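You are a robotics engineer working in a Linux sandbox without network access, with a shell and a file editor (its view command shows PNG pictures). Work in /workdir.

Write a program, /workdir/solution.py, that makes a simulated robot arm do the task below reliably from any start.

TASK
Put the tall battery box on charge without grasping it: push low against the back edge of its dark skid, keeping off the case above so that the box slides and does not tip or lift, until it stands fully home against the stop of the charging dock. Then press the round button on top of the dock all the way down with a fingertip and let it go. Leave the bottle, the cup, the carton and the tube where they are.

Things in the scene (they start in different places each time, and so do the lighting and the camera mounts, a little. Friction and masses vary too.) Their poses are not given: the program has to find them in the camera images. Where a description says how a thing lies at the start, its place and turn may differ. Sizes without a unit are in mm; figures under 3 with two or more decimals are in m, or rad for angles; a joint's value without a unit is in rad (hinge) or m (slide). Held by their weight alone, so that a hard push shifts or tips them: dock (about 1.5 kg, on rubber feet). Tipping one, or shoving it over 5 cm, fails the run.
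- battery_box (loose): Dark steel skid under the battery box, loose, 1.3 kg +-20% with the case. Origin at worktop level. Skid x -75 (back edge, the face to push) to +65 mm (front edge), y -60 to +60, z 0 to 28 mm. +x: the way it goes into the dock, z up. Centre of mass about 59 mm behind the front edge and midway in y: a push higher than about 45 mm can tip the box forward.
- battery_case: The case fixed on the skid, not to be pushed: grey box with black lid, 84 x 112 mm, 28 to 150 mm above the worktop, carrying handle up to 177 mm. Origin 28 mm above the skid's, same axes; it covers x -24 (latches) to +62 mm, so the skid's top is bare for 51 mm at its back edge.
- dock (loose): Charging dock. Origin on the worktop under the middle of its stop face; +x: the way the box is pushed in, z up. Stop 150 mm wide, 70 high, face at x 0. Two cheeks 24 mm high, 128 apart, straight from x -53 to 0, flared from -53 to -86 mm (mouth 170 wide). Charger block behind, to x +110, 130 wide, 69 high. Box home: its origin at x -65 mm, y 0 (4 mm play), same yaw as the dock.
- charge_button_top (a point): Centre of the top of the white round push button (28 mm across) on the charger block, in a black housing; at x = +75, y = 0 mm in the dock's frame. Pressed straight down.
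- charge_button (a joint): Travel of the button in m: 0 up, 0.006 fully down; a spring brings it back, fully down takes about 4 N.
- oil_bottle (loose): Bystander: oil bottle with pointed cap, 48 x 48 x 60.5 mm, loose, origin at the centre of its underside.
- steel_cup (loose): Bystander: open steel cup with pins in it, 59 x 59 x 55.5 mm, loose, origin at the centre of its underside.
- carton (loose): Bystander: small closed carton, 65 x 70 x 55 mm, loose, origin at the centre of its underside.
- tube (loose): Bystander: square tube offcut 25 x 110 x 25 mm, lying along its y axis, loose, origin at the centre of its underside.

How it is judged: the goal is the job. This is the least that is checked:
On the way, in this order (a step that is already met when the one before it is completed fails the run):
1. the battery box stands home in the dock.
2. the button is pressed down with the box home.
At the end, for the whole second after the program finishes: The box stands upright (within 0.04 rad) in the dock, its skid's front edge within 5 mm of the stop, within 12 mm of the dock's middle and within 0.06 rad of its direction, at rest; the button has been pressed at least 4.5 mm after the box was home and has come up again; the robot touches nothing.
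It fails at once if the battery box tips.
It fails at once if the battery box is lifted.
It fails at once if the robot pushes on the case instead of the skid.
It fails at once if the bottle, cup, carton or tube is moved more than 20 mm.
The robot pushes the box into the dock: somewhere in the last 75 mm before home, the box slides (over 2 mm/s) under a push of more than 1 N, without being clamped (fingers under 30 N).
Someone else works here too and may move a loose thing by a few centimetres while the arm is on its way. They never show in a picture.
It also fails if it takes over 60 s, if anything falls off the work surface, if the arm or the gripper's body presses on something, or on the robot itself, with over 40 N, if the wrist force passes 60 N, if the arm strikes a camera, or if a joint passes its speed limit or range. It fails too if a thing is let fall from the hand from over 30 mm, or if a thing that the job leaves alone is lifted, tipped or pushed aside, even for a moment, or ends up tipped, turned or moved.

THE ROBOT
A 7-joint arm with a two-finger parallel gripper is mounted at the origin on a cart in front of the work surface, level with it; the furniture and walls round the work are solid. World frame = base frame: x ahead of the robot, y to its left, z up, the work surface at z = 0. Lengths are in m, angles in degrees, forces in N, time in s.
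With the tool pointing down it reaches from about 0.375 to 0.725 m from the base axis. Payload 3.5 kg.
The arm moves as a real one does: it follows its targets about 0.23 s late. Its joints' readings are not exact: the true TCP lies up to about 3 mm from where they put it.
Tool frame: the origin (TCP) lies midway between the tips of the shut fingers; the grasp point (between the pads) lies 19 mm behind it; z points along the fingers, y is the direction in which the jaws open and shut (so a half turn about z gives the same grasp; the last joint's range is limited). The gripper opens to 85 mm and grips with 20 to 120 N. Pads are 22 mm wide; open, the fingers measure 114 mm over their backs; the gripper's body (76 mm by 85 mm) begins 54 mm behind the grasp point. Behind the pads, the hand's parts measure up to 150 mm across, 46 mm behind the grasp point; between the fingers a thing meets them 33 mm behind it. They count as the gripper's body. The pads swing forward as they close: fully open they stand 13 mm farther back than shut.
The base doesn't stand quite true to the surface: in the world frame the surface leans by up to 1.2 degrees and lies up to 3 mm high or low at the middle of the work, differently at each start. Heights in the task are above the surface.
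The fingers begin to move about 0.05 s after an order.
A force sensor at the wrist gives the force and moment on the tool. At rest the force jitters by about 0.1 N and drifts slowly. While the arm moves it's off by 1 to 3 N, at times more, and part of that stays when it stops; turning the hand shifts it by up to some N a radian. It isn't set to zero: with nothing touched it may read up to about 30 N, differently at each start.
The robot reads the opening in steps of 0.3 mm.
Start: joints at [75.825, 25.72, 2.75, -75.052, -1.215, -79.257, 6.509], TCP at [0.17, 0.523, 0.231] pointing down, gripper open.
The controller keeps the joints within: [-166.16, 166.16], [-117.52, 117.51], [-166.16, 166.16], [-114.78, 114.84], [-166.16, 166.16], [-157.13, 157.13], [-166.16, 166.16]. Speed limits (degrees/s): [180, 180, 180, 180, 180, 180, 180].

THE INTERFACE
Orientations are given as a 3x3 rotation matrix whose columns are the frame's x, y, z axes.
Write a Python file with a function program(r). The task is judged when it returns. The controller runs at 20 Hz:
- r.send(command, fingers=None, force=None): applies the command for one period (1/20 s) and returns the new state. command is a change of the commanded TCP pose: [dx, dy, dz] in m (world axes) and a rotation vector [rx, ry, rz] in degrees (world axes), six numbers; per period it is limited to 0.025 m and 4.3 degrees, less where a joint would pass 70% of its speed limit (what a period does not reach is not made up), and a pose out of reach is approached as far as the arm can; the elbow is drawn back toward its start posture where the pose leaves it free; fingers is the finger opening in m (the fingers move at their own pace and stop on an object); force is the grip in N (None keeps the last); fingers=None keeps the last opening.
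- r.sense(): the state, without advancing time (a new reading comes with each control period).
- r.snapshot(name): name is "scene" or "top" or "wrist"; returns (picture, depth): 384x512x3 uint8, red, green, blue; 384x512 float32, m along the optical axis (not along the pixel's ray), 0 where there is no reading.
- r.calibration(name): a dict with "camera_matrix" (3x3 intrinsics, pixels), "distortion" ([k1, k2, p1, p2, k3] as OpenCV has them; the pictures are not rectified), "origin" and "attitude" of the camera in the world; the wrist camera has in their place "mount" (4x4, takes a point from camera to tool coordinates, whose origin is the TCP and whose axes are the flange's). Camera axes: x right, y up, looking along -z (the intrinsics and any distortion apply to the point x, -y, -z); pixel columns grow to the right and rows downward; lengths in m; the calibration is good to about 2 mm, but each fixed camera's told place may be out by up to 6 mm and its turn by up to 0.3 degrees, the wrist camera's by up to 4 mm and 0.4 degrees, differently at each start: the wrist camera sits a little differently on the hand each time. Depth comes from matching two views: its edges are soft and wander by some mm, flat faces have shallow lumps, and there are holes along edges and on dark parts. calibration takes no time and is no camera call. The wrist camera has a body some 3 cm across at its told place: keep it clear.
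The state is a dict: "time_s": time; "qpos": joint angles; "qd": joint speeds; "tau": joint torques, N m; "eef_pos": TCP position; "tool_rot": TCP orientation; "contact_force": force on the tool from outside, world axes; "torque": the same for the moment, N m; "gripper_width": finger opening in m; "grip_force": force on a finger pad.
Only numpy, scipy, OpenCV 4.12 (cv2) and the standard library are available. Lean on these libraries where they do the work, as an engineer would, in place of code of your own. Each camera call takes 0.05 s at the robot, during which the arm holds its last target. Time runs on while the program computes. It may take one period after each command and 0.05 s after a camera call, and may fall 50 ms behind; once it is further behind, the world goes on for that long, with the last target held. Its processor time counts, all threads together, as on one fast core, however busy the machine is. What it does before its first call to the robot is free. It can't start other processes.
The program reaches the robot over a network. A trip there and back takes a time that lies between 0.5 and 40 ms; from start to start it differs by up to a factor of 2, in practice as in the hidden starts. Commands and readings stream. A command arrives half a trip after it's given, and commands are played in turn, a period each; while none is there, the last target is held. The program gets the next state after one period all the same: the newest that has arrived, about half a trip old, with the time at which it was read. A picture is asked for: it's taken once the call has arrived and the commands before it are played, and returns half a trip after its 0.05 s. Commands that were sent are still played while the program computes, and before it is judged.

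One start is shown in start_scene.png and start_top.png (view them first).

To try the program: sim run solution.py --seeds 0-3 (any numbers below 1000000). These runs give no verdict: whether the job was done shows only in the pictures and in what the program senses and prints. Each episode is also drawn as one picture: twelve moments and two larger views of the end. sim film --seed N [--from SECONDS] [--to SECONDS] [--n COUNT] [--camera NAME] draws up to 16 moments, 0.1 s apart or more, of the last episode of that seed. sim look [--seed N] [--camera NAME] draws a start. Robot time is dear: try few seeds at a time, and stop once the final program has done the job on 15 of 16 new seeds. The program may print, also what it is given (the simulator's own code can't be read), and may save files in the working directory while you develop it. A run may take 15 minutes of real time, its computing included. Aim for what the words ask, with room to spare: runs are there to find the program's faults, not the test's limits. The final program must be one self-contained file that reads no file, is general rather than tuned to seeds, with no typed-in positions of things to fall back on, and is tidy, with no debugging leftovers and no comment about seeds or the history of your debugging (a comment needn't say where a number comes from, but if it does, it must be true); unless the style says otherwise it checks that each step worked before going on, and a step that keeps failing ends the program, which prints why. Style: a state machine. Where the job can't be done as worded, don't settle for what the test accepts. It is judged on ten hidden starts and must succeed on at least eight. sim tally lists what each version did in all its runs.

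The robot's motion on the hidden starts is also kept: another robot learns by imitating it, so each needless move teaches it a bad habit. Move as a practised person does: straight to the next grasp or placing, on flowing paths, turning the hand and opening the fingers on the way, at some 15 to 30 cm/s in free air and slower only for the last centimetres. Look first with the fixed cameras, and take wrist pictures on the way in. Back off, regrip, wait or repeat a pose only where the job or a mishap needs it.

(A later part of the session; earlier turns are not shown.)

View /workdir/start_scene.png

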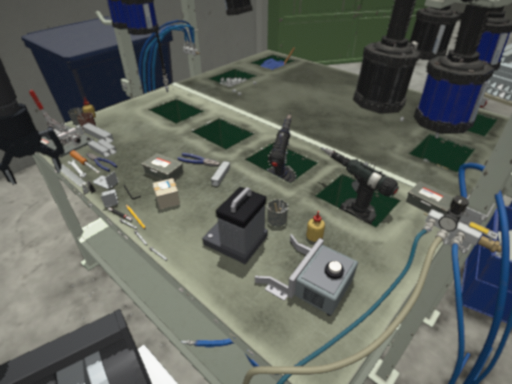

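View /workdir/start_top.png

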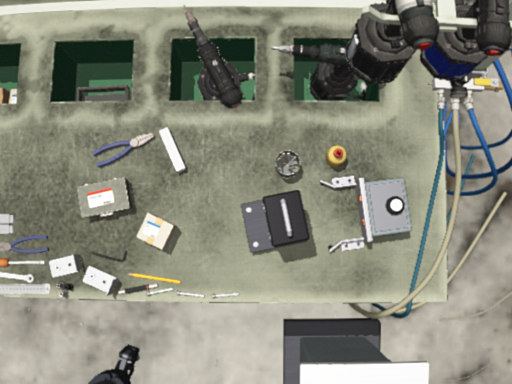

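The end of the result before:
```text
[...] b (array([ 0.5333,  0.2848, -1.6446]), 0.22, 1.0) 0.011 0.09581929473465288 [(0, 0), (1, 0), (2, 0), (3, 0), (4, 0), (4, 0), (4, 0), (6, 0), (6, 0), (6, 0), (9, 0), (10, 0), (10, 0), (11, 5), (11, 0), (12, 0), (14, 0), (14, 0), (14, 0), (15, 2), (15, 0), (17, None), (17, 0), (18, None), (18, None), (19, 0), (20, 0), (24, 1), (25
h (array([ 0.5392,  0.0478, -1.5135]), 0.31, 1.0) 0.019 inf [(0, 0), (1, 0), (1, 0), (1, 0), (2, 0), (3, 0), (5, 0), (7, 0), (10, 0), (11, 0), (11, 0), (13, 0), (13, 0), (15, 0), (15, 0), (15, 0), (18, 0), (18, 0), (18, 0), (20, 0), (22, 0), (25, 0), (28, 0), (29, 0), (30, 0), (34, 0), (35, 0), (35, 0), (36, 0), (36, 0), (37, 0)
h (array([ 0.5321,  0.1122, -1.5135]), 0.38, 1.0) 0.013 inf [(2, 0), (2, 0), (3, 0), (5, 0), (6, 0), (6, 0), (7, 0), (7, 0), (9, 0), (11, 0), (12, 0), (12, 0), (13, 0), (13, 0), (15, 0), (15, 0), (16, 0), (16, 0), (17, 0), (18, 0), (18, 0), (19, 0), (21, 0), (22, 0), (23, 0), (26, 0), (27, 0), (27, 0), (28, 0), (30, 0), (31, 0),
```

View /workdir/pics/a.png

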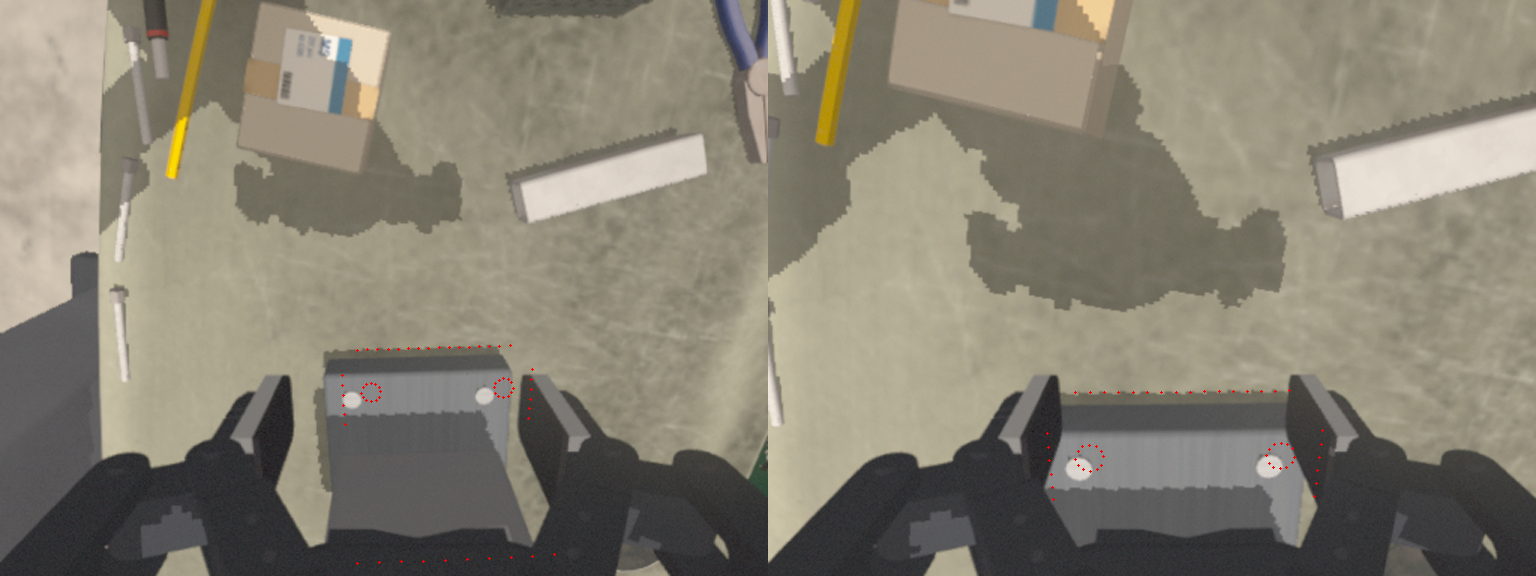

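```bash
cd /workdir; cat >> t3.py <<'E'
from t1 import resid
n,p,b,a=[p for p in d['pics'] if p[0]=='wrist'][0]
v=View(cam,*p,b['tool_rot']@M[:3,:3],b['eef_pos']+b['tool_rot']@M[:3,3])
for off in ([.0,0,0],[.008,0,0],[.010,0,0.0]):
    q=compose(g,off)
    for sh,tu,n in((.022,.08,23),(.008,.03,11),(.004,.03,11)): 
        z,st=v.align(BOX.edges,q,sh,tu,n); print(off,sh,relative(g,z),st)
print(resid(v,BOX,z))
im=cv2.applyColorMap(np.clip(p[1]/.4*255,0,255).astype(np.uint8),cv2.COLORMAP_TURBO); im[p[1]==0]=0
cv2.imwrite('pics/a.png',np.hstack([draw(v,p[0],[(BOX,z)],1.5),draw(v,im[...,::-1],[(BOX,g)],1.5)]))
E
python t3.py | tail -10
```

View /workdir/pics/a.png

```text
[0.0, 0, 0] 0.022 [0.006 0.012 0.   ] 0.1952554917337483
[0.0, 0, 0] 0.008 [0.0064 0.0032 0.    ] 0.1068791998436086
[0.0, 0, 0] 0.004 [ 0.004   0.0016 -0.03  ] 0.056500678238537834
[0.008, 0, 0] 0.022 [0.012 0.002 0.   ] 0.27439320932685224
[0.008, 0, 0] 0.008 [ 0.0128  0.0016 -0.01  ] 0.1473183551767919
[0.008, 0, 0] 0.004 [0.012  0.0024 0.    ] 0.13253030552600314
[0.01, 0, 0.0] 0.022 [0.012 0.002 0.   ] 0.2983634529267233
[0.01, 0, 0.0] 0.008 [0.0116 0.0032 0.    ] 0.17086816136986793
[0.01, 0, 0.0] 0.004 [ 0.0124  0.0024 -0.01  ] 0.14450696673455465
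  0.3(0.08)   0.0(0.06)   5.0(0.06)  -0.3(0.11)  -0.5(0.18)  -5.0(0.00)  -2.3(1.47)  -5.0(0.00)  -5.0(0.00)  -5.0(0.00)  -5.0(0.00)
```

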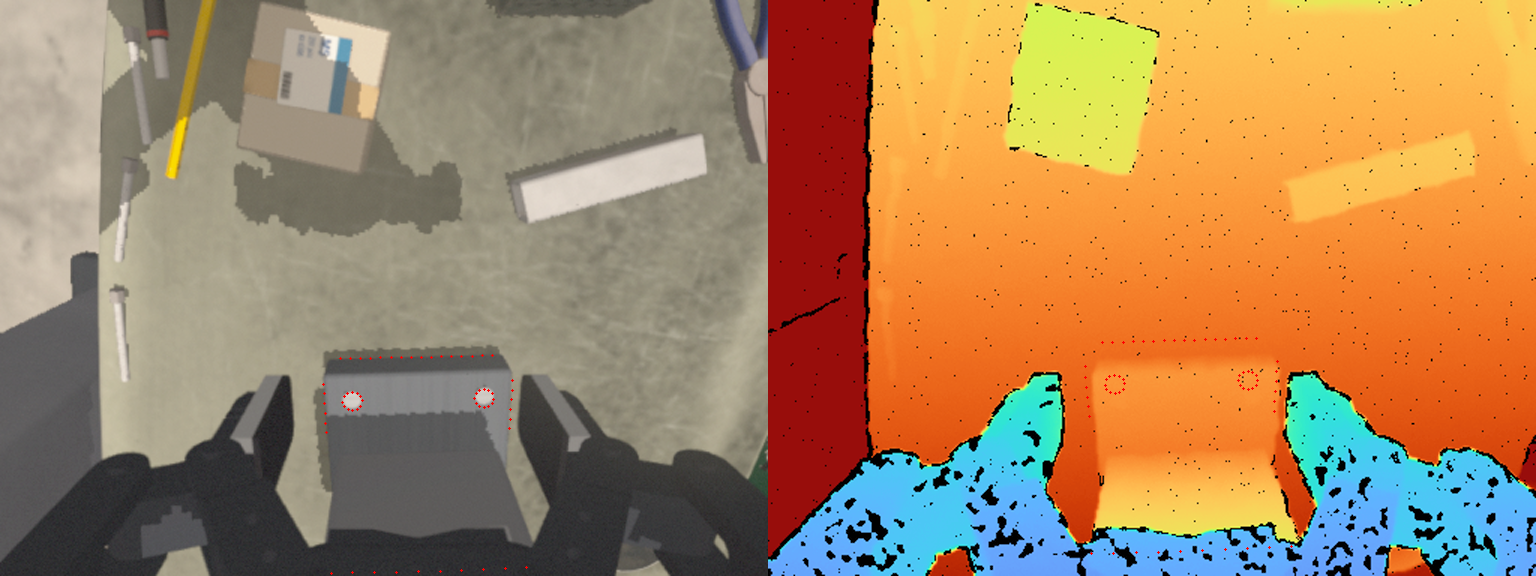

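```bash
cd /workdir; python - <<'E'
s=open('solution.py').read()
def rep(a,b):
    global s
    assert s.count(a)==1,a
    s=s.replace(a,b)
rep('''        self.shade = cv2.GaussianBlur(np.log(picture.astype(np.float32) + 20), (0, 0), 0.6)
''','''        blur = max(0.7, 0.0016 * camera.matrix[0, 0] / origin[2])
        shade = np.log(cv2.cvtColor(picture, cv2.COLOR_RGB2GRAY).astype(np.float32) + 20)
        shade = cv2.GaussianBlur(shade, (0, 0), blur) * (0.3 * float(np.hypot(blur, 0.8)))
        nearest = cv2.erode(np.where(depth > 0, depth, np.float32(9)), np.ones((7, 7)))
        self.layers = cv2.merge([cv2.Sobel(shade, -1, 1, 0), cv2.Sobel(shade, -1, 0, 1), nearest])
''')
a=s.index('    def align('); b=s.index('# ---------------------------------------------------------------- arm')
s=s[:a]+'''    def align(self, edges, pose, shift, turn, count):
        """The pose on a grid about `pose` that puts the most samples on edges of the picture.

        Also returns the summed strength of those edges, each 0 to 1, and how many are unhidden.
        """
        xy, normal, top, foot, shade = edges[:, :2], edges[:, 2:4], *edges[:, 4:].T
        eye = relative(pose, np.r_[self.origin[:2], 0])[:2]
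        z = np.where(((eye - xy) * normal).sum(1) > 0, foot, top)   # the outline as seen

        def seen(move):
            return self.project(place(compose(pose, move), np.c_[xy, z], self.table))

        pixels, distance = seen(np.zeros(3))
        rates = np.array([(seen(move)[0] - pixels) / 0.002 for move in 0.002 * np.eye(3)])
        along = rates[0] * -normal[:, 1:] + rates[1] * normal[:, :1]
        inward = along[:, ::-1] * [1, -1] / np.linalg.norm(along, axis=1, keepdims=True)

        shifts, turns = np.linspace(-shift, shift, count), np.linspace(-turn, turn, 5)
        moves = np.stack(np.meshgrid(shifts, shifts, turns), -1).reshape(-1, 3).astype(np.float32)
        moved = pixels + (moves @ rates.reshape(3, -1)).reshape(len(moves), -1, 2)
        slope_u, slope_v, nearest = cv2.split(cv2.remap(self.layers, moved, None, cv2.INTER_LINEAR))
        step = slope_u * np.float32(inward[:, 0]) + slope_v * np.float32(inward[:, 1])
        contrast = np.where(shade == EITHER, 0.6 * abs(step), np.maximum(step * np.float32(shade), 0))
        visible = nearest > distance - 0.04
        scores = (visible * contrast / (contrast + 0.5)).sum(1)
        best = scores.argmax()
        return compose(pose, moves[best]), scores[best], visible[best].sum()


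'''+s[b:]
a=s.index('        guesses = [g for g in guesses if self.agreement'); b=s.index('    def propose(')
s=s[:a]+'''        guesses = [g for g in guesses if self.agreement(model, g) > 0.6]
        if guess is not None:
            guesses = [g for g in guesses if apart(g, guess) > 0.008] + [guess]
        if not guesses:
            return None
        pose = max((self.align(model.edges, g, 0.022, 0.07, 19) for g in guesses),
                   key=lambda fit: fit[1])[0]
        for shift, turn in ((0.003, 0.03), (0.001, 0.008)):
            pose, strength, samples = self.align(model.edges, pose, shift, turn, 9)
        sure = samples >= 24 and strength > 0.18 * samples and self.agreement(model, pose) > 0.75
        return pose if sure else None

'''+s[b:]
open('solution.py','w').write(s)
E
cat > t2.py <<'E'
import pickle,time,glob
from solution import *
np.set_printoptions(precision=4,suppress=True,linewidth=160)
d=pickle.load(open('data/p5262.pkl','rb')); c=d['cal']['top']; cam=Camera(c); tb=None;b=k=None
def q(v,m,p):
    if p is None: return None
    _,s,n=v.align(m.edges,p,.001,.01,9); return p,round(float(s/n),2),int(n),round(float(v.agreement(m,p)),2)
for p in d['pics']:
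    if p[1]!='top': continue
    t=time.time();v=View(cam,*p[2],c['attitude'],c['origin'],tb); tb=v.table
    b1=v.locate(BOX,b);k1=v.locate(DOCK,k);t=time.time()-t
    b=b if b1 is None else b1;k=k if k1 is None else k1
    print(p[0],q(v,BOX,b1),q(v,DOCK,k1),round(t,3))
rng=np.random.default_rng(0)
def basin(v,m,b,rmax):
    S=[]
    for j in range(20):
        a=rng.uniform(0,7); r=rng.uniform(.005,rmax); z=v.locate(m,b+[r*np.cos(a),r*np.sin(a),rng.normal()*.03]); S.append(1 if z is None else apart(z,b))
    return np.sort(S)[-3:]
for i in range(6):
    e=pickle.load(open(f'data/g{i}.pkl','rb')); c=e['top_c'];cam=Camera(c);v=View(cam,*e['top'],c['attitude'],c['origin'])
    for m in (BOX,DOCK):
        b=v.locate(m); print(q(v,m,b),basin(v,m,b,.05))
for f in sorted(glob.glob('data/r*.pkl')):
    d=pickle.load(open(f,'rb')); c=d['cal']['wrist']; cam=Camera(c); M=c['mount']
    for n,p,s,a in d['pics']:
        if n!='wrist': continue
        t=time.time(); v=View(cam,*p,s['tool_rot']@M[:3,:3],s['eef_pos']+s['tool_rot']@M[:3,3])
        if s['eef_pos'][1]>d['ev'][0][3][1]: items=[(BOX,d['ev'][0][3])]
        else: k=d['ev'][-1][4]; items=[(DOCK,k),(BOX,compose(k,[-.065,0,0]))]
        R=[v.locate(m,g) for m,g in items]; t=time.time()-t
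        for (m,g),b in zip(items,R): print(f[5:],round(s['eef_pos'][2],3),q(v,m,b),round(t,3),None if b is None else basin(v,m,b,.02))
        if len(R)>1: print(relative(*R))
E
OMP_NUM_THREADS=1 python t2.py
```

```text
start (array([ 0.5265,  0.2816, -1.6649]), 0.47, 123, 0.95) (array([ 0.5388,  0.0629, -1.5366]), 0.49, 134, 0.95) 0.062
a (array([ 0.5265,  0.2819, -1.6609]), 0.45, 123, 0.92) (array([ 0.5388,  0.0629, -1.5366]), 0.47, 134, 0.96) 0.024
b (array([ 0.5265,  0.2816, -1.6609]), 0.45, 123, 0.92) (array([ 0.5388,  0.0629, -1.5366]), 0.47, 134, 0.96) 0.021
c (array([ 0.5265,  0.2816, -1.6649]), 0.47, 115, 0.95) (array([ 0.5388,  0.0629, -1.5366]), 0.48, 134, 0.93) 0.03
d (array([ 0.5186,  0.2322, -1.7155]), 0.5, 95, 0.89) (array([ 0.5388,  0.0629, -1.5366]), 0.48, 134, 0.96) 0.025
e (array([ 0.5288,  0.1542, -1.5226]), 0.51, 84, 0.94) (array([ 0.537 ,  0.0604, -1.5086]), 0.48, 134, 0.95) 0.028
f (array([ 0.531 ,  0.1113, -1.5286]), 0.52, 82, 0.93) (array([ 0.5377,  0.0464, -1.5256]), 0.47, 104, 0.94) 0.038
g (array([ 0.5308,  0.1102, -1.5216]), 0.51, 89, 0.95) (array([ 0.5379,  0.0459, -1.5296]), 0.48, 100, 0.94) 0.022
h (array([ 0.5308,  0.1105, -1.5456]), 0.47, 115, 0.97) (array([ 0.5385,  0.0443, -1.5216]), 0.38, 24, 1.0) 0.024
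i (array([ 0.5307,  0.1107, -1.5456]), 0.47, 109, 0.96) None 0.021
j (array([ 0.5305,  0.1112, -1.5496]), 0.47, 104, 0.99) None 0.028
(array([ 0.5264,  0.2818, -1.6614]), 0.47, 123, 0.93) [0.0004 0.0004 0.0005]
(array([ 0.539 ,  0.0629, -1.5388]), 0.49, 134, 0.95) [0.0002 0.0003 0.0005]
(array([ 0.5776,  0.1834, -1.9422]), 0.49, 123, 0.88) [0.0001 0.0001 0.0003]
(array([ 0.5337, -0.0037, -1.7764]), 0.49, 134, 0.92) [0.0002 0.0002 0.0003]
(array([ 0.5289,  0.2944, -1.3555]), 0.46, 124, 0.96) [0.0004 0.0005 0.0006]
(array([ 0.5768,  0.0911, -1.3401]), 0.51, 134, 0.96) [0.0002 0.0002 0.0002]
(array([ 0.5763,  0.283 , -1.7349]), 0.47, 123, 0.9) [0. 0. 0.]
(array([ 0.5229,  0.109 , -1.8148]), 0.47, 134, 0.97) [0. 0. 0.]
(array([ 0.5576,  0.27  , -1.8463]), 0.46, 123, 0.92) [0.0003 0.0004 0.0005]
(array([ 0.5365,  0.0483, -1.6797]), 0.5, 134, 0.99) [0.0002 0.0002 0.0003]
(array([ 0.5833,  0.256 , -1.898 ]), 0.52, 123, 0.92) [0.0002 0.0002 0.0002]
(array([ 0.5456,  0.0676, -1.7829]), 0.5, 134, 0.98) [0.0002 0.0002 0.0004]
r5295_908.pkl 0.166 (array([ 0.5344,  0.2832, -1.372 ]), 0.35, 52, 1.0) 0.015 [0.0003 0.0003 0.0004]
r5295_908.pkl 0.135 (array([ 0.535 ,  0.2831, -1.376 ]), 0.35, 52, 1.0) 0.017 [0.0008 0.001  0.0011]
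r5295_908.pkl 0.098 (array([ 0.5358,  0.283 , -1.364 ]), 0.39, 44, 1.0) 0.017 [0.0003 0.0003 0.0004]
r5295_908.pkl 0.076 (array([ 0.5348,  0.2825, -1.372 ]), 0.4, 42, 1.0) 0.018 [0.0004 0.0005 0.0006]
r5295_908.pkl 0.07 (array([ 0.5361,  0.2828, -1.365 ]), 0.39, 42, 1.0) 0.019 [0.0013 0.0019 0.0024]
r5295_908.pkl 0.069 (array([ 0.5348,  0.2825, -1.372 ]), 0.4, 41, 1.0) 0.019 [0.0003 0.0004 0.0005]
r5295_908.pkl 0.069 (array([ 0.5348,  0.2825, -1.372 ]), 0.4, 41, 1.0) 0.016 [0.0012 0.0013 0.0013]
r5763_1089.pkl 0.165 (array([ 0.5785,  0.2794, -1.7132]), 0.38, 52, 1.0) 0.013 [0.0004 0.0005 0.0005]
r5763_1089.pkl 0.189 (array([ 0.5233,  0.1049, -1.8106]), 0.4, 101, 1.0) 0.028 [0.0009 0.001  0.001 ]
r5763_1089.pkl 0.189 (array([ 0.538 ,  0.1674, -1.8077]), 0.58, 58, 1.0) 0.028 [0.0009 0.001  0.0012]
[-0.0642 -0.0005  0.0029]
r5777_-38.pkl 0.165 (array([ 0.5777,  0.1773, -1.9303]), 0.47, 52, 1.0) 0.014 [0.0003 0.0003 0.0004]
r5777_-38.pkl 0.182 (array([ 0.5332, -0.0109, -1.7882]), 0.41, 101, 1.0) 0.026 [0.0003 0.0004 0.0004]
r5777_-38.pkl 0.182 (array([ 0.5449,  0.0517, -1.771 ]), 0.55, 59, 1.0) 0.026 [0.     0.     0.0001]
[-0.0636 -0.0021  0.0172]
```

```bash
cd /workdir; sed -i 's/((0.003, 0.03), (0.001, 0.008))/((0.003, 0.03), (0.002, 0.016), (0.0008, 0.006))/' solution.py; rm data/r*; sim run dev.py --seeds 1,4-8 2>&1 | grep -v drawn
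```

```text
seed 1: ran (11.92 s, 0.05 s of it while the program computed)
  peaks (forces smoothed over 0.04 s; joint_speed as a share of its limit): {'wrist_N': 14.58, 'joint_speed': 0.28}
  printed:
      0.0 s  survey
      0.1 s  approach
      2.7 s  push
      5.6 s  cross
             box 1.1 mm from the stop, 1.6 mm off the middle, turned -0.035 rad
      8.5 s  press
      9.8 s  release
             button pressed 6.4 mm
    OK
    5288_912
seed 4: ran (12.03 s, 0.05 s of it while the program computed)
  peaks (forces smoothed over 0.04 s; joint_speed as a share of its limit): {'wrist_N': 15.93, 'joint_speed': 0.23}
  printed:
      0.0 s  survey
      0.1 s  approach
      3.1 s  push
      6.0 s  cross
             box 0.3 mm from the stop, 1.2 mm off the middle, turned -0.008 rad
      8.9 s  press
      9.9 s  release
             button pressed 6.6 mm
    OK
    5834_675
seed 5: ran (12.51 s, 0.05 s of it while the program computed)
  peaks (forces smoothed over 0.04 s; joint_speed as a share of its limit): {'wrist_N': 17.21, 'joint_speed': 0.18}
  printed:
      0.0 s  survey
      0.1 s  approach
      3.1 s  push
      6.3 s  cross
             box -0.4 mm from the stop, 1.4 mm off the middle, turned -0.005 rad
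      9.2 s  press
     10.4 s  release
             button pressed 6.7 mm
    OK
    5577_482
seed 6: ran (12.25 s, 0.06 s of it while the program computed)
  peaks (forces smoothed over 0.04 s; joint_speed as a share of its limit): {'wrist_N': 15.35, 'joint_speed': 0.2}
  printed:
      0.0 s  survey
      0.1 s  approach
      3.3 s  push
      5.7 s  cross
             box 0.2 mm from the stop, 0.7 mm off the middle, turned 0.003 rad
      8.6 s  press
     10.2 s  release
             button pressed 6.8 mm
    OK
    5972_32
seed 7: ran (12.1 s)
  peaks (forces smoothed over 0.04 s; joint_speed as a share of its limit): {'wrist_N': 15.06, 'joint_speed': 0.23}
  printed:
      0.0 s  survey
      0.1 s  approach
      2.6 s  push
      5.6 s  cross
             box -1.7 mm from the stop, 1.1 mm off the middle, turned 0.005 rad
      8.6 s  press
     10.0 s  release
             button pressed 6.4 mm
    OK
    4857_988
seed 8: ran (11.34 s)
  peaks (forces smoothed over 0.04 s; joint_speed as a share of its limit): {'wrist_N': 16.88, 'joint_speed': 0.28}
  printed:
      0.0 s  survey
      0.1 s  approach
      2.5 s  push
      5.0 s  cross
             box -0.2 mm from the stop, -0.6 mm off the middle, turned 0.003 rad
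      7.9 s  press
      9.2 s  release
             button pressed 6.4 mm
    OK
    4452_864
6 run
```

```bash
cd /workdir; cat > sum.py <<'E'
import sys,pickle,numpy as np,glob
from solution import *
np.set_printoptions(precision=1,suppress=True,linewidth=190)
K=np.array([1e3,1e3,57.3])
for f in ([f'data/r{k}.pkl' for k in sys.argv[1:]] or sorted(glob.glob('data/r*.pkl'))):
    d=pickle.load(open(f,'rb')); ev=d['ev']; L=d['log']; e0=ev[0]
    tp=[l[1]['time_s'] for l in L if l[3]=='push']; 
    print(f[6:-4],'front0',relative(e0[4],compose(e0[3],[.065,0,0]))*K,'off',ev[-1][5]*1e3,'twist',round(ev[-1][6]*57.3,1),'unseen',sum(e[2] is None for e in ev))
    for a,b in zip(ev,ev[1:]):
        for j,n in((3,'box'),(4,'dock')):
            m=(b[j]-np.r_[b[5][:2],0])-(a[j]-np.r_[a[5][:2],0])
            if np.linalg.norm(m*[1,1,.1])>.003 and (j==4 or not tp or b[1]<tp[0]): print('   MOVED',n,round(a[1],2),round(b[1],2),m*K)
    if not tp: continue
    P=[l for l in L if l[3]=='push']; C=[l for l in L if l[3]=='cross'][:14]; ax=rot2(ev[-1][4][2]); f0=P[0][1]['contact_force']
    ld=np.array([np.r_[(f0-l[1]['contact_force'])[:2]@ax,(l[1]['contact_force']-f0)[2]] for l in P+C])
    print('   load',ld[8:len(P)-8:5,0],'| end',ld[len(P)-8:len(P)+6,0]); print('   fz',ld[8:len(P),2].min().round(1),ld[8:len(P),2].max().round(1),'leave',ld[len(P):len(P)+10,2],'h',round((P[20][1]['eef_pos'][2]-level(ev[-1][7],P[20][1]['eef_pos'][:2]))*1e3,1))
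    print('   front',*[relative(e[4],compose(e[3],[.065,0,0]))*K for e in ev if e[1]>tp[0]],'held',ev[-1][2]*K if ev[-1][2] is not None else None)
E
python sum.py; ls pics | grep film
```

```bash
cd /workdir; python w.py 5288_912 4857_988 4452_864; sim film --seed 1 --from 2.2 --to 7 --n 16 --camera scene
```

View /workdir/pics/a.png

```text
4452_864 front0 [-113.1   -5.3   -2.8] off [ 5.5 -1.5 -5.7] twist -0.3 unseen 0
   load [3.  2.  2.9 1.5 2.7 2.2 2.5] | end [2.6 2.5 2.7 2.9 2.5 2.7 4.5 5.9 7.2 7.  6.7 2.6 0.6 0.2]
   fz -1.4 2.2 leave [ 2.2  1.8  1.8 -0.1  0.4  1.   0.3  1.1  1.2 -0.3] h 5.2
   front [-110.4   -5.7   -2.8] [-72.3  -1.5  -0.6] [-34.6  -0.5  -0.7] [-8.   1.1  0.8] held [87.9 -4.1  0.8]
4857_988 front0 [-143.6   13.5    6.5] off [ 2.6 -0.4  3.2] twist -1.0 unseen 0
   load [3.2 2.6 3.1 2.4 1.7 2.4 2.4 3.1] | end [ 2.7  2.7  3.   3.4  3.6  3.6  5.   6.3  7.9  7.5  7.1  2.6  0.4 -0.3]
   fz -2.9 2.0 leave [ 0.8  0.7  0.8 -1.6 -0.  -0.8 -0.2 -0.4 -0.7 -0.4] h 4.3
   front [-143.1   13.1    5.8] [-110.7    7.8    0.5] [-73.3   2.1  -1. ] [-37.6   0.1  -0.1] [-8.8 -0.9 -1. ] held [88.2 -1.5 -1. ]
5288_912 front0 [-144.    -1.3   -0.6] off [  8.5 -11.1   3.4] twist 0.9 unseen 0
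   load [4.7 3.3 3.7 3.9 3.8 3.4 3.8 4.2] | end [4.6 5.1 4.8 4.4 4.5 4.6 4.7 7.1 8.6 8.9 8.7 4.2 0.5 0.3]
   fz -3.7 4.9 leave [ 4.8  4.9  4.8  3.4  0.   0.1 -0.3 -0.6  0.3  0.5] h 6.3
   front [-143.3   -2.3   -1.9] [-115.2   -3.    -1.7] [-76.6  -1.   -1.1] [-40.7   0.8  -0.1] [-10.8   0.5  -0. ] held [89.7 -3.4 -0. ]
5577_482 front0 [-158.8  -13.6   -9.5] off [ 7.1 -0.   9.1] twist 0.3 unseen 0
   load [3.4 2.8 4.2 3.2 4.2 4.3 3.4 3.4 3.4] | end [3.9 4.  4.1 4.1 3.7 4.  5.7 6.8 7.9 7.7 7.9 3.5 0.9 0.8]
   fz -3.8 -0.3 leave [-0.4 -0.4 -0.1 -2.  -0.6  0.3  0.7 -0.3 -0.8 -1.2] h 4.4
   front [-156.8  -14.    -9.3] [-120.4  -10.6   -4. ] [-84.9  -5.   -1.8] [-50.   -1.1  -1.8] [-15.2  -0.6  -2.3] held [87.7 -2.9 -2.2]
5834_675 front0 [-127.5  -10.2   -6.5] off [ 9.3 -4.   0.9] twist -0.5 unseen 0
   load [3.4 1.3 1.4 1.8 1.1 2.2 1.6 2.2] | end [ 2.1  1.8  1.8  1.9  1.6  1.7  3.6  4.5  6.5  7.2  7.   3.8  0.  -0.8]
   fz -3.7 -0.8 leave [-3.1 -4.2 -4.2 -5.8 -0.9 -0.5 -0.7 -0.9 -1.4 -1.5] h 5.2
   front [-127.4  -10.6   -7.9] [-101.6   -4.7   -2.5] [-62.8  -1.   -1. ] [-24.5  -0.5  -1.2] held [85.1 -1.9 -1.3]
5972_32 front0 [-108.1    0.9   -3.3] off [ 5.8 -1.8  1.7] twist 0.3 unseen 0
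   load [2.2 2.1 2.9 1.7 2.8 2.3] | end [2.5 2.3 2.5 2.3 2.1 2.1 3.9 5.4 6.7 6.8 6.8 3.  0.1 0.1]
   fz -3.3 -1.2 leave [-1.4 -2.3 -2.1 -2.4 -0.2 -0.2  0.4  0.5 -0.3  0.4] h 5.3
   front [-99.8   0.4  -3. ] [-64.2  -0.5  -2.2] [-29.2   1.   -0.4] held [87.2 -1.6 -0.3]
film_10_0.png
film_10_1.png
film_10_2.png
film_16_1.png
film_16_4.png
film_16_5.png
film_16_6.png
film_16_7.png
film_16_8.png
film_7_3.png
```

```text
picture: /workdir/pics/part_0_1.png
```

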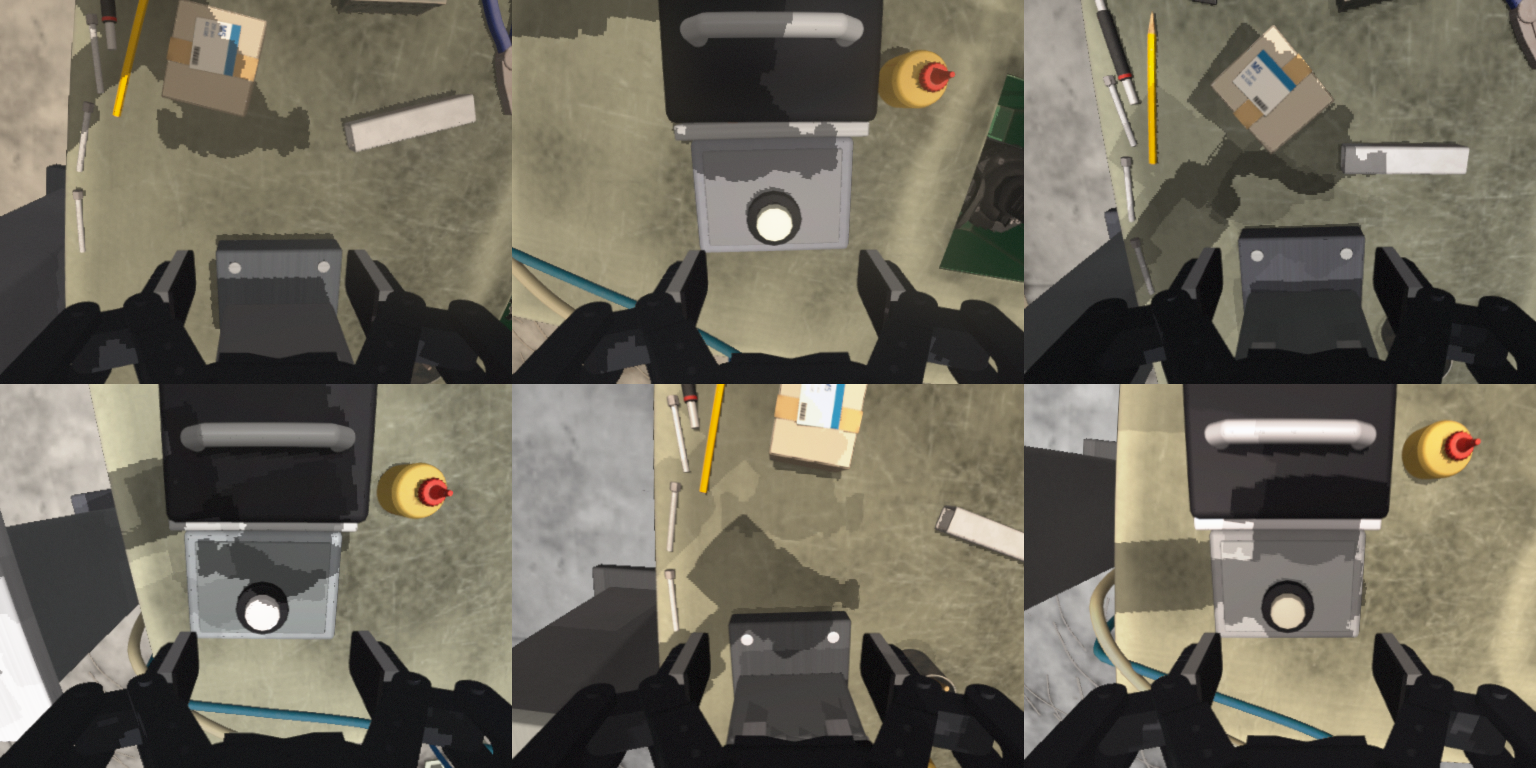

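```bash
cd /workdir; cat > t4.py <<'E'
import pickle,glob
from solution import *
from t1 import draw
ims=[]
for f in sorted(glob.glob('data/r*.pkl')):
    d=pickle.load(open(f,'rb')); T=[p[1][0] for p in d['pics'] if p[0]=='top']
    ims.append(cv2.resize(np.dstack([T[-1][...,1],T[-1][...,1],T[0][...,1]])[90:310,60:460],None,fx=1.3,fy=1.3))
cv2.imwrite('pics/b.png',np.vstack([np.hstack(ims[:3]),np.hstack(ims[3:6])]))
ims=[]
for k in('5288_912','4857_988'):
    d=pickle.load(open(f'data/r{k}.pkl','rb')); c=d['cal']['wrist']; cam=Camera(c); M=c['mount']
    n,p,s,a=[p for p in d['pics'] if p[0]=='wrist'][-1]
    v=View(cam,*p,s['tool_rot']@M[:3,:3],s['eef_pos']+s['tool_rot']@M[:3,3]); k=v.locate(DOCK,d['ev'][-1][4]); b=v.locate(BOX,compose(k,[-.065,0,0])); print(k,b,d['ev'][-1][4],d['ev'][-1][6])
    ims.append(draw(v,p[0],[(DOCK,k),(BOX,b)],2)[:560,200:850])
cv2.imwrite('pics/a.png',np.hstack(ims))
E
python t4.py
```

View /workdir/pics/a.png

View /workdir/pics/b.png

View /workdir/pics/part_0_1.png

```text
[ 0.5797  0.0797 -1.3219] [ 0.5665  0.1447 -1.3516] [ 0.5855  0.0798 -1.3419] 0.014999999664723873
[ 0.4496  0.0974 -1.6996] [ 0.4585  0.1601 -1.6942] [ 0.4528  0.0982 -1.711 ] -0.017000000458210707
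```

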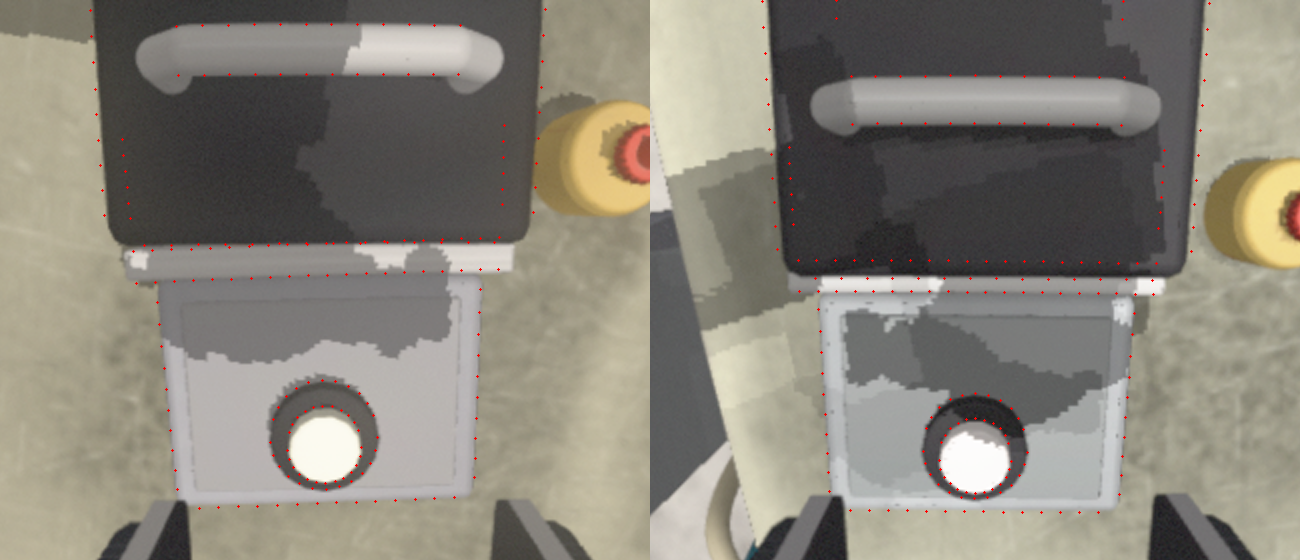

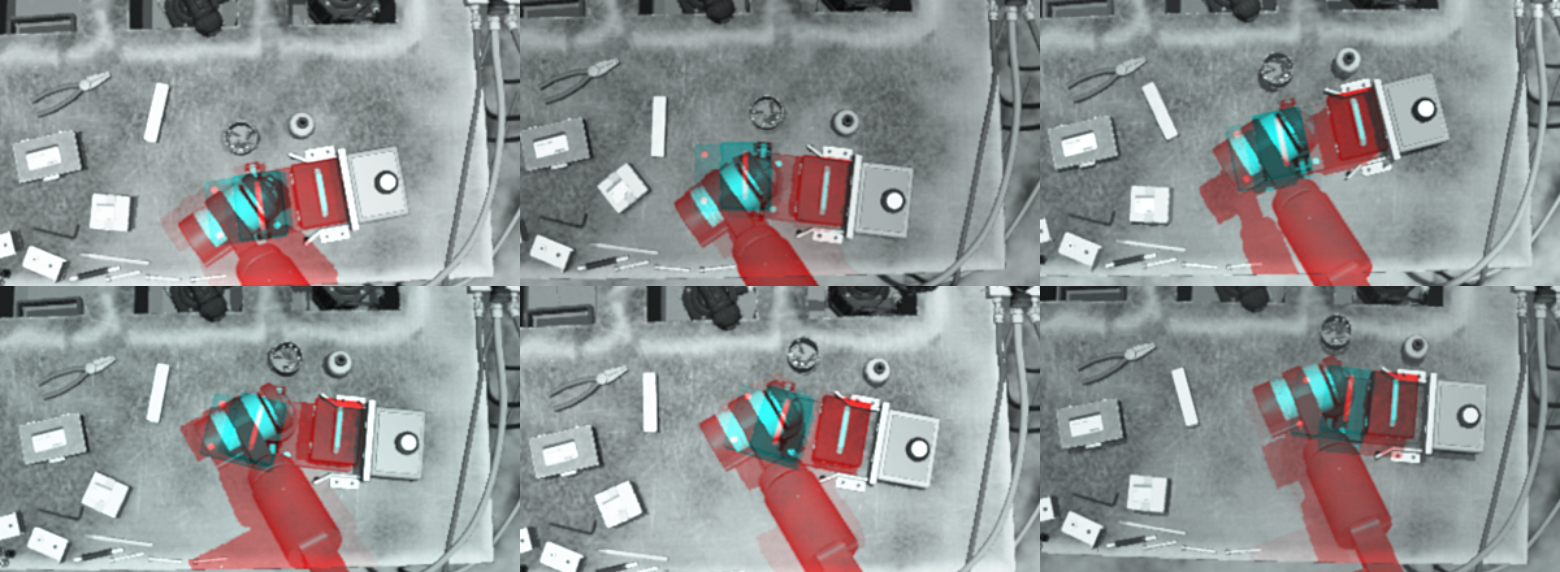

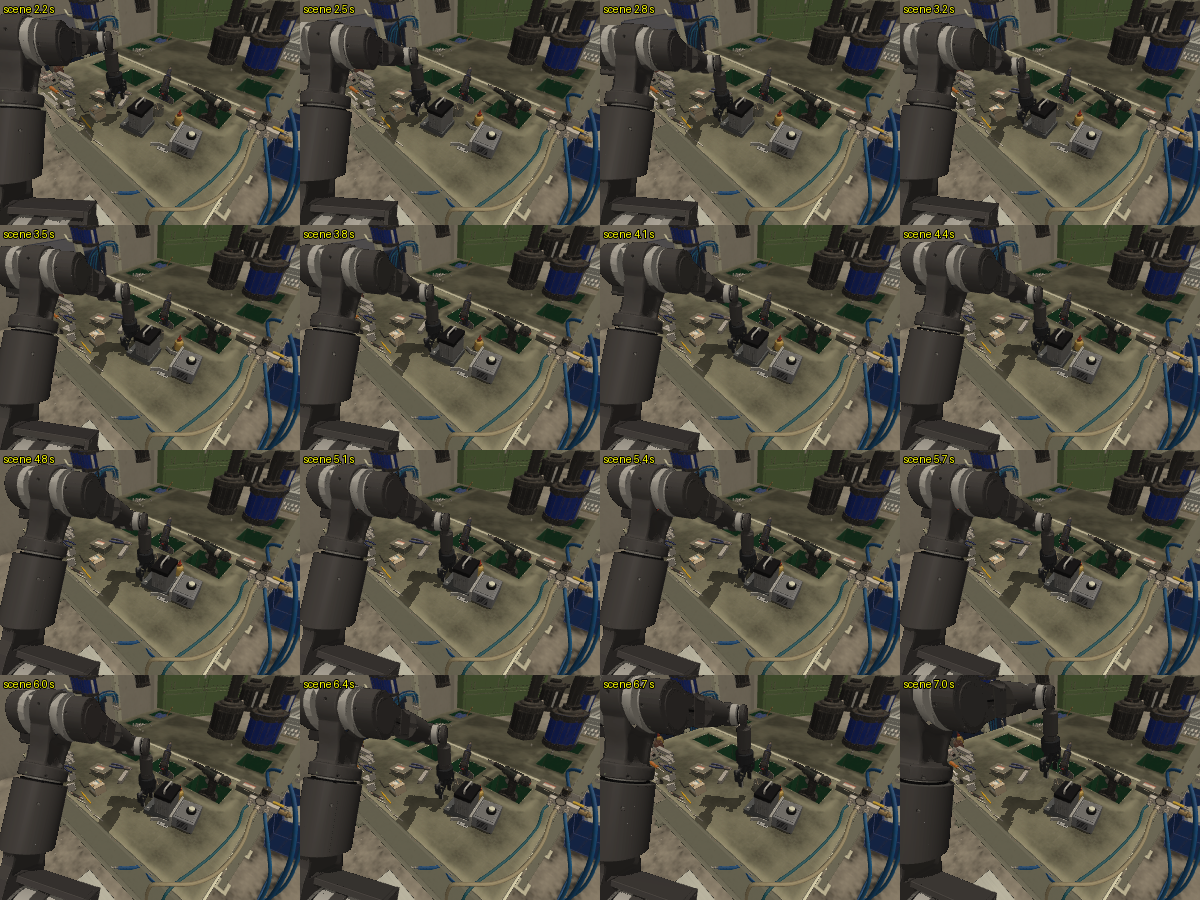

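```bash
cd /workdir; cat > t5.py <<'E'
import pickle,glob,sys,numpy as np
np.set_printoptions(precision=2,suppress=True,linewidth=190)
src=open('solution.py').read()
D=[pickle.load(open(f,'rb')) for f in sorted(glob.glob('data/r*.pkl'))]
def test(name,reps):
    s=src
    for a,b in reps: assert a in s,a; s=s.replace(a,b)
    S={};exec(s,S); globals().update(S); sd=[];tw=[];fin=[];st=[];dk=[]
    for d in D:
        c=d['cal']['top'];cam=Camera(c); tb=None;b=k=None; tp=[l[1]['time_s'] for l in d['log'] if l[3]=='push'][0]; H=[];B=[];W=[]
        cw=d['cal']['wrist']; M=cw['mount']
        for n,p,s0,a in d['pics']:
            if n=='top':
                v=View(cam,*p,c['attitude'],c['origin'],tb);tb=v.table;b=v.locate(BOX,b);k=v.locate(DOCK,k); R=s0['tool_rot']
                z=v.align(BOX.edges,b,1e-4,1e-4,1); st.append(z[1]/z[2])
                if s0['time_s']<tp: B.append(b[2])
                elif s0['time_s']>tp+.5: H.append(b[2]-np.arctan2(-R[1,0],-R[0,0]))
            if n=='wrist':
                v=View(Camera(cw),*p,s0['tool_rot']@M[:3,:3],s0['eef_pos']+s0['tool_rot']@M[:3,3])
                if not W: W.append(v.locate(BOX,b))
                else: kw=v.locate(DOCK,k); bw=v.locate(BOX,compose(kw,[-.065,0,0])); fin.append(relative(kw,compose(bw,[.065,0,0]))*[1e3,1e3,57.3]); dk.append(k[2]-kw[2])
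        sd.append(np.std(H)); tw.append([np.mean(B)-W[0][2],np.mean(H),dk[-1]])
    tw=np.degrees(tw); print(name,'held sd',np.degrees(np.mean(sd)).round(2),'strength',np.min(st).round(2),'twist-held',tw[:,0]-tw[:,1],'dock-held',tw[:,2]-tw[:,1],'\n     final',*np.array(fin).T)
geo=[('0.0635','0.0628'),('0.109','0.1075'),('0.056)','0.0555)')]
k1=[('cv2.Sobel(shade, -1, 1, 0)','4*cv2.Sobel(shade, -1, 1, 0,ksize=1)'),('cv2.Sobel(shade, -1, 0, 1)','4*cv2.Sobel(shade, -1, 0, 1,ksize=1)')]
cub=[('moved, None, cv2.INTER_LINEAR','moved, None, cv2.INTER_CUBIC')]
sq=[('np.log(cv2.cvtColor(picture, cv2.COLOR_RGB2GRAY).astype(np.float32) + 20)','np.log(cv2.cvtColor(picture, cv2.COLOR_RGB2GRAY).astype(np.float32) + 100)*2')]
test('base',[]);test('geo',geo);test('cub',geo+cub);test('k1',geo+k1+[('max(0.7, 0.0016','max(0.4, 0.001')]);test('k1cub',geo+k1+cub+[('max(0.7, 0.0016','max(0.4, 0.001')]);test('lin',geo+sq);test('sat',geo+[('contrast + 0.5','contrast + 2')][:0]+sq+cub+k1+[('max(0.7, 0.0016','max(0.4, 0.001')])
E
python t5.py
```

```text
base held sd 0.5 strength 0.45 twist-held [0.25 0.39 0.82 1.19 0.61 0.92] dock-held [ 0.64  0.65 -1.3   1.35  0.01  1.15] 
     final [ 0.2   1.71 -1.19  0.45 -0.45 -0.3 ] [-0.17  0.96  1.47  1.37  1.18  0.78] [ 0.11  0.39 -1.71 -0.29 -0.46  0.29]
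geo held sd 0.46 strength 0.44 twist-held [0.22 0.3  0.67 1.15 0.73 1.11] dock-held [ 0.58  0.7  -1.3   1.02  0.41  0.69] 
     final [-0.01  1.62 -1.19  0.54 -0.45 -0.03] [-0.52  1.06  1.47  1.5   0.55  1.17] [-0.06  0.39 -1.71 -0.57  0.   -0.29]
cub held sd 0.43 strength 0.45 twist-held [-0.18  0.34  0.81  0.61  0.61  1.  ] dock-held [ 0.06  0.54 -1.38  0.89  0.29  0.66] 
     final [-0.01  1.57 -1.29  0.29 -0.45 -0.2 ] [-0.52  1.26  1.28  1.65  0.55  1.37] [-0.06  0.16 -1.88 -0.52  0.   -0.29]
k1 held sd 0.48 strength 0.44 twist-held [-0.26  0.27  1.08  1.16  0.8   1.09] dock-held [-0.11  0.73 -1.22  0.82  0.54  0.81] 
     final [-0.    1.62 -1.49  0.54 -0.75 -0.23] [-0.19  0.97  1.07  1.66  0.49  1.17] [-0.17  0.44 -1.54 -0.52  0.17 -0.29]
k1cub held sd 0.35 strength 0.46 twist-held [-0.1   0.44  0.95  0.84  0.68  0.85] dock-held [ 0.03  0.8  -1.12  0.98  0.22  0.46] 
     final [-0.    1.56 -1.49  0.44 -0.55 -0.2 ] [-0.29  1.07  1.08  1.47  0.55  1.37] [ 0.23  0.33 -1.71 -0.69  0.   -0.29]
lin held sd 0.53 strength 0.48 twist-held [-0.05  0.53  0.82  1.11  0.67  1.02] dock-held [ 0.27  0.9  -1.29  1.22  0.24  0.61] 
     final [-0.01  1.63 -1.19  0.54 -0.45 -0.  ] [-0.52  0.96  1.47  1.49  0.55  1.37] [-0.06  0.39 -1.71 -0.4   0.   -0.29]
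sat held sd 0.42 strength 0.5 twist-held [-0.25  0.26  0.98  0.95  0.71  1.02] dock-held [-0.11  0.78 -1.15  0.86  0.16  0.64] 
     final [ 0.    1.56 -1.49  0.55 -0.55 -0.2 ] [-0.62  1.07  1.07  1.67  0.75  1.37] [-0.06  0.33 -1.54 -0.69  0.   -0.29]
```

```bash
cd /workdir; cat > t6.py <<'E'
import pickle,glob
from solution import *
np.set_printoptions(precision=1,suppress=True,linewidth=190)
for f in sorted(glob.glob('data/r*.pkl')):
    d=pickle.load(open(f,'rb')); L=d['log']; q=np.array([l[1]['qpos'] for l in L]); p=np.array([l[1]['eef_pos'] for l in L]); r=np.hypot(p[:,0],p[:,1]); i=q[:,3].argmax()
    print(f,'rmax',r.max().round(3),'q at straightest',q[i],p[i]*1e3,'| min',q.min(0),'max',q.max(0))
for x0 in(-.10,-.13,-.16):
  for y0,a in((.02,0),(.03,.1),(.04,0),(.04,-.15),(.05,.1)):
    f=np.array([x0,y0,a]); ext=[];pen=0
    while f[0]<0:
        f=steer(f,.002)
        for s in(1,-1):
            for t in np.linspace(0,-.14,15):
                c=compose(f,[t,s*.06,0])
                if -.086<c[0]<0: pen=max(pen,abs(c[1])-(.064+max(0,-.053-c[0])*21/33))
                if s>0 and -.18<c[0]<-.12: ext.append(c[1])
    print(x0,y0,a,'end',f*[1e3,1e3,57.3],'cheek overlap %.1f'%(pen*1e3),'sweep %.0f -> %.0f'%(max(ext[:5])*1e3,max(ext)*1e3))
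E
python t6.py
```

```text
data/r4452_864.pkl rmax 0.579 q at straightest [ 49.3  29.6   2.1 -74.6  -1.1 -75.7 -40.6] [401.4 403.8 197. ] | min [ 10.3  19.1  -6.2 -98.   -1.2 -79.2 -93.4] max [ 75.9  41.1   2.9 -74.6   3.  -46.1   6.6]
data/r4857_988.pkl rmax 0.647 q at straightest [ 43.9  40.4   5.4 -60.2  -3.6 -79.5 -38.9] [479.2 428.  173.2] | min [  15.8   15.9   -7.9 -106.1   -3.7  -81.1  -76.3] max [ 75.7  47.7   5.4 -60.2   3.8 -47.9   6.6]
data/r5288_912.pkl rmax 0.651 q at straightest [ 41.3  40.8   7.2 -60.   -4.8 -79.6 -53.1] [492.8 416.2 168.8] | min [  3.7  25.9   2.2 -80.9  -4.9 -81.9 -97.6] max [ 76.   48.9   7.3 -60.   -1.  -54.4   6.6]
data/r5577_482.pkl rmax 0.705 q at straightest [ 35.2  50.9   7.4 -43.6  -5.8 -85.6 -33.9] [584.6 387.1 154.3] | min [  3.2  25.7  -1.3 -90.4  -5.9 -86.3 -81.5] max [ 75.9  56.4   7.4 -43.6   0.8 -53.6   6.6]
data/r5834_675.pkl rmax 0.725 q at straightest [ 32.6  55.    9.1 -34.4  -7.5 -90.9 -33. ] [617.4 371.1 162.4] | min [  4.6  25.7  -0.6 -88.9  -7.6 -91.1 -74.7] max [ 75.9  59.4   9.1 -34.4   0.4 -57.    6.6]
data/r5972_32.pkl rmax 0.68 q at straightest [ 28.3  46.2   5.6 -51.3  -4.1 -82.7 -50.4] [605.7 298.1 163.3] | min [ -3.5  25.3   0.5 -79.9  -4.2 -83.6 -87.9] max [ 75.9  52.9   5.7 -51.3  -0.3 -57.    6.6]
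-0.1 0.02 0 end [ 1.2  0.3 -1.7] cheek overlap 2.9 sweep 80 -> 93
-0.1 0.03 0.1 end [ 1.3  1.4 -6.2] cheek overlap 16.2 sweep 88 -> 107
-0.1 0.04 0 end [  1.9   1.7 -10.2] cheek overlap 23.2 sweep 100 -> 122
-0.1 0.04 -0.15 end [ 0.6  0.9 -7.5] cheek overlap 19.2 sweep 111 -> 129
-0.1 0.05 0.1 end [  1.8   6.5 -20.9] cheek overlap 36.2 sweep 108 -> 130
-0.13 0.02 0 end [ 1.6  0.1 -0.5] cheek overlap 0.0 sweep 80 -> 80
-0.13 0.03 0.1 end [ 1.2  0.3 -2.2] cheek overlap 4.6 sweep 90 -> 104
-0.13 0.04 0 end [ 1.8  0.4 -3.6] cheek overlap 8.7 sweep 100 -> 122
-0.13 0.04 -0.15 end [ 1.1  0.2 -2.3] cheek overlap 1.7 sweep 107 -> 116
-0.13 0.05 0.1 end [  1.3   1.5 -10.6] cheek overlap 24.4 sweep 110 -> 130
-0.16 0.02 0 end [ 0.2  0.1 -0.1] cheek overlap 0.0 sweep 80 -> 80
-0.16 0.03 0.1 end [ 2.   0.1 -0.7] cheek overlap 0.0 sweep 90 -> 90
-0.16 0.04 0 end [ 1.   0.1 -1.2] cheek overlap 0.0 sweep 100 -> 100
-0.16 0.04 -0.15 end [ 1.   0.1 -1. ] cheek overlap 0.0 sweep 103 -> 103
-0.16 0.05 0.1 end [ 1.3  0.3 -3.8] cheek overlap 7.6 sweep 110 -> 127
```

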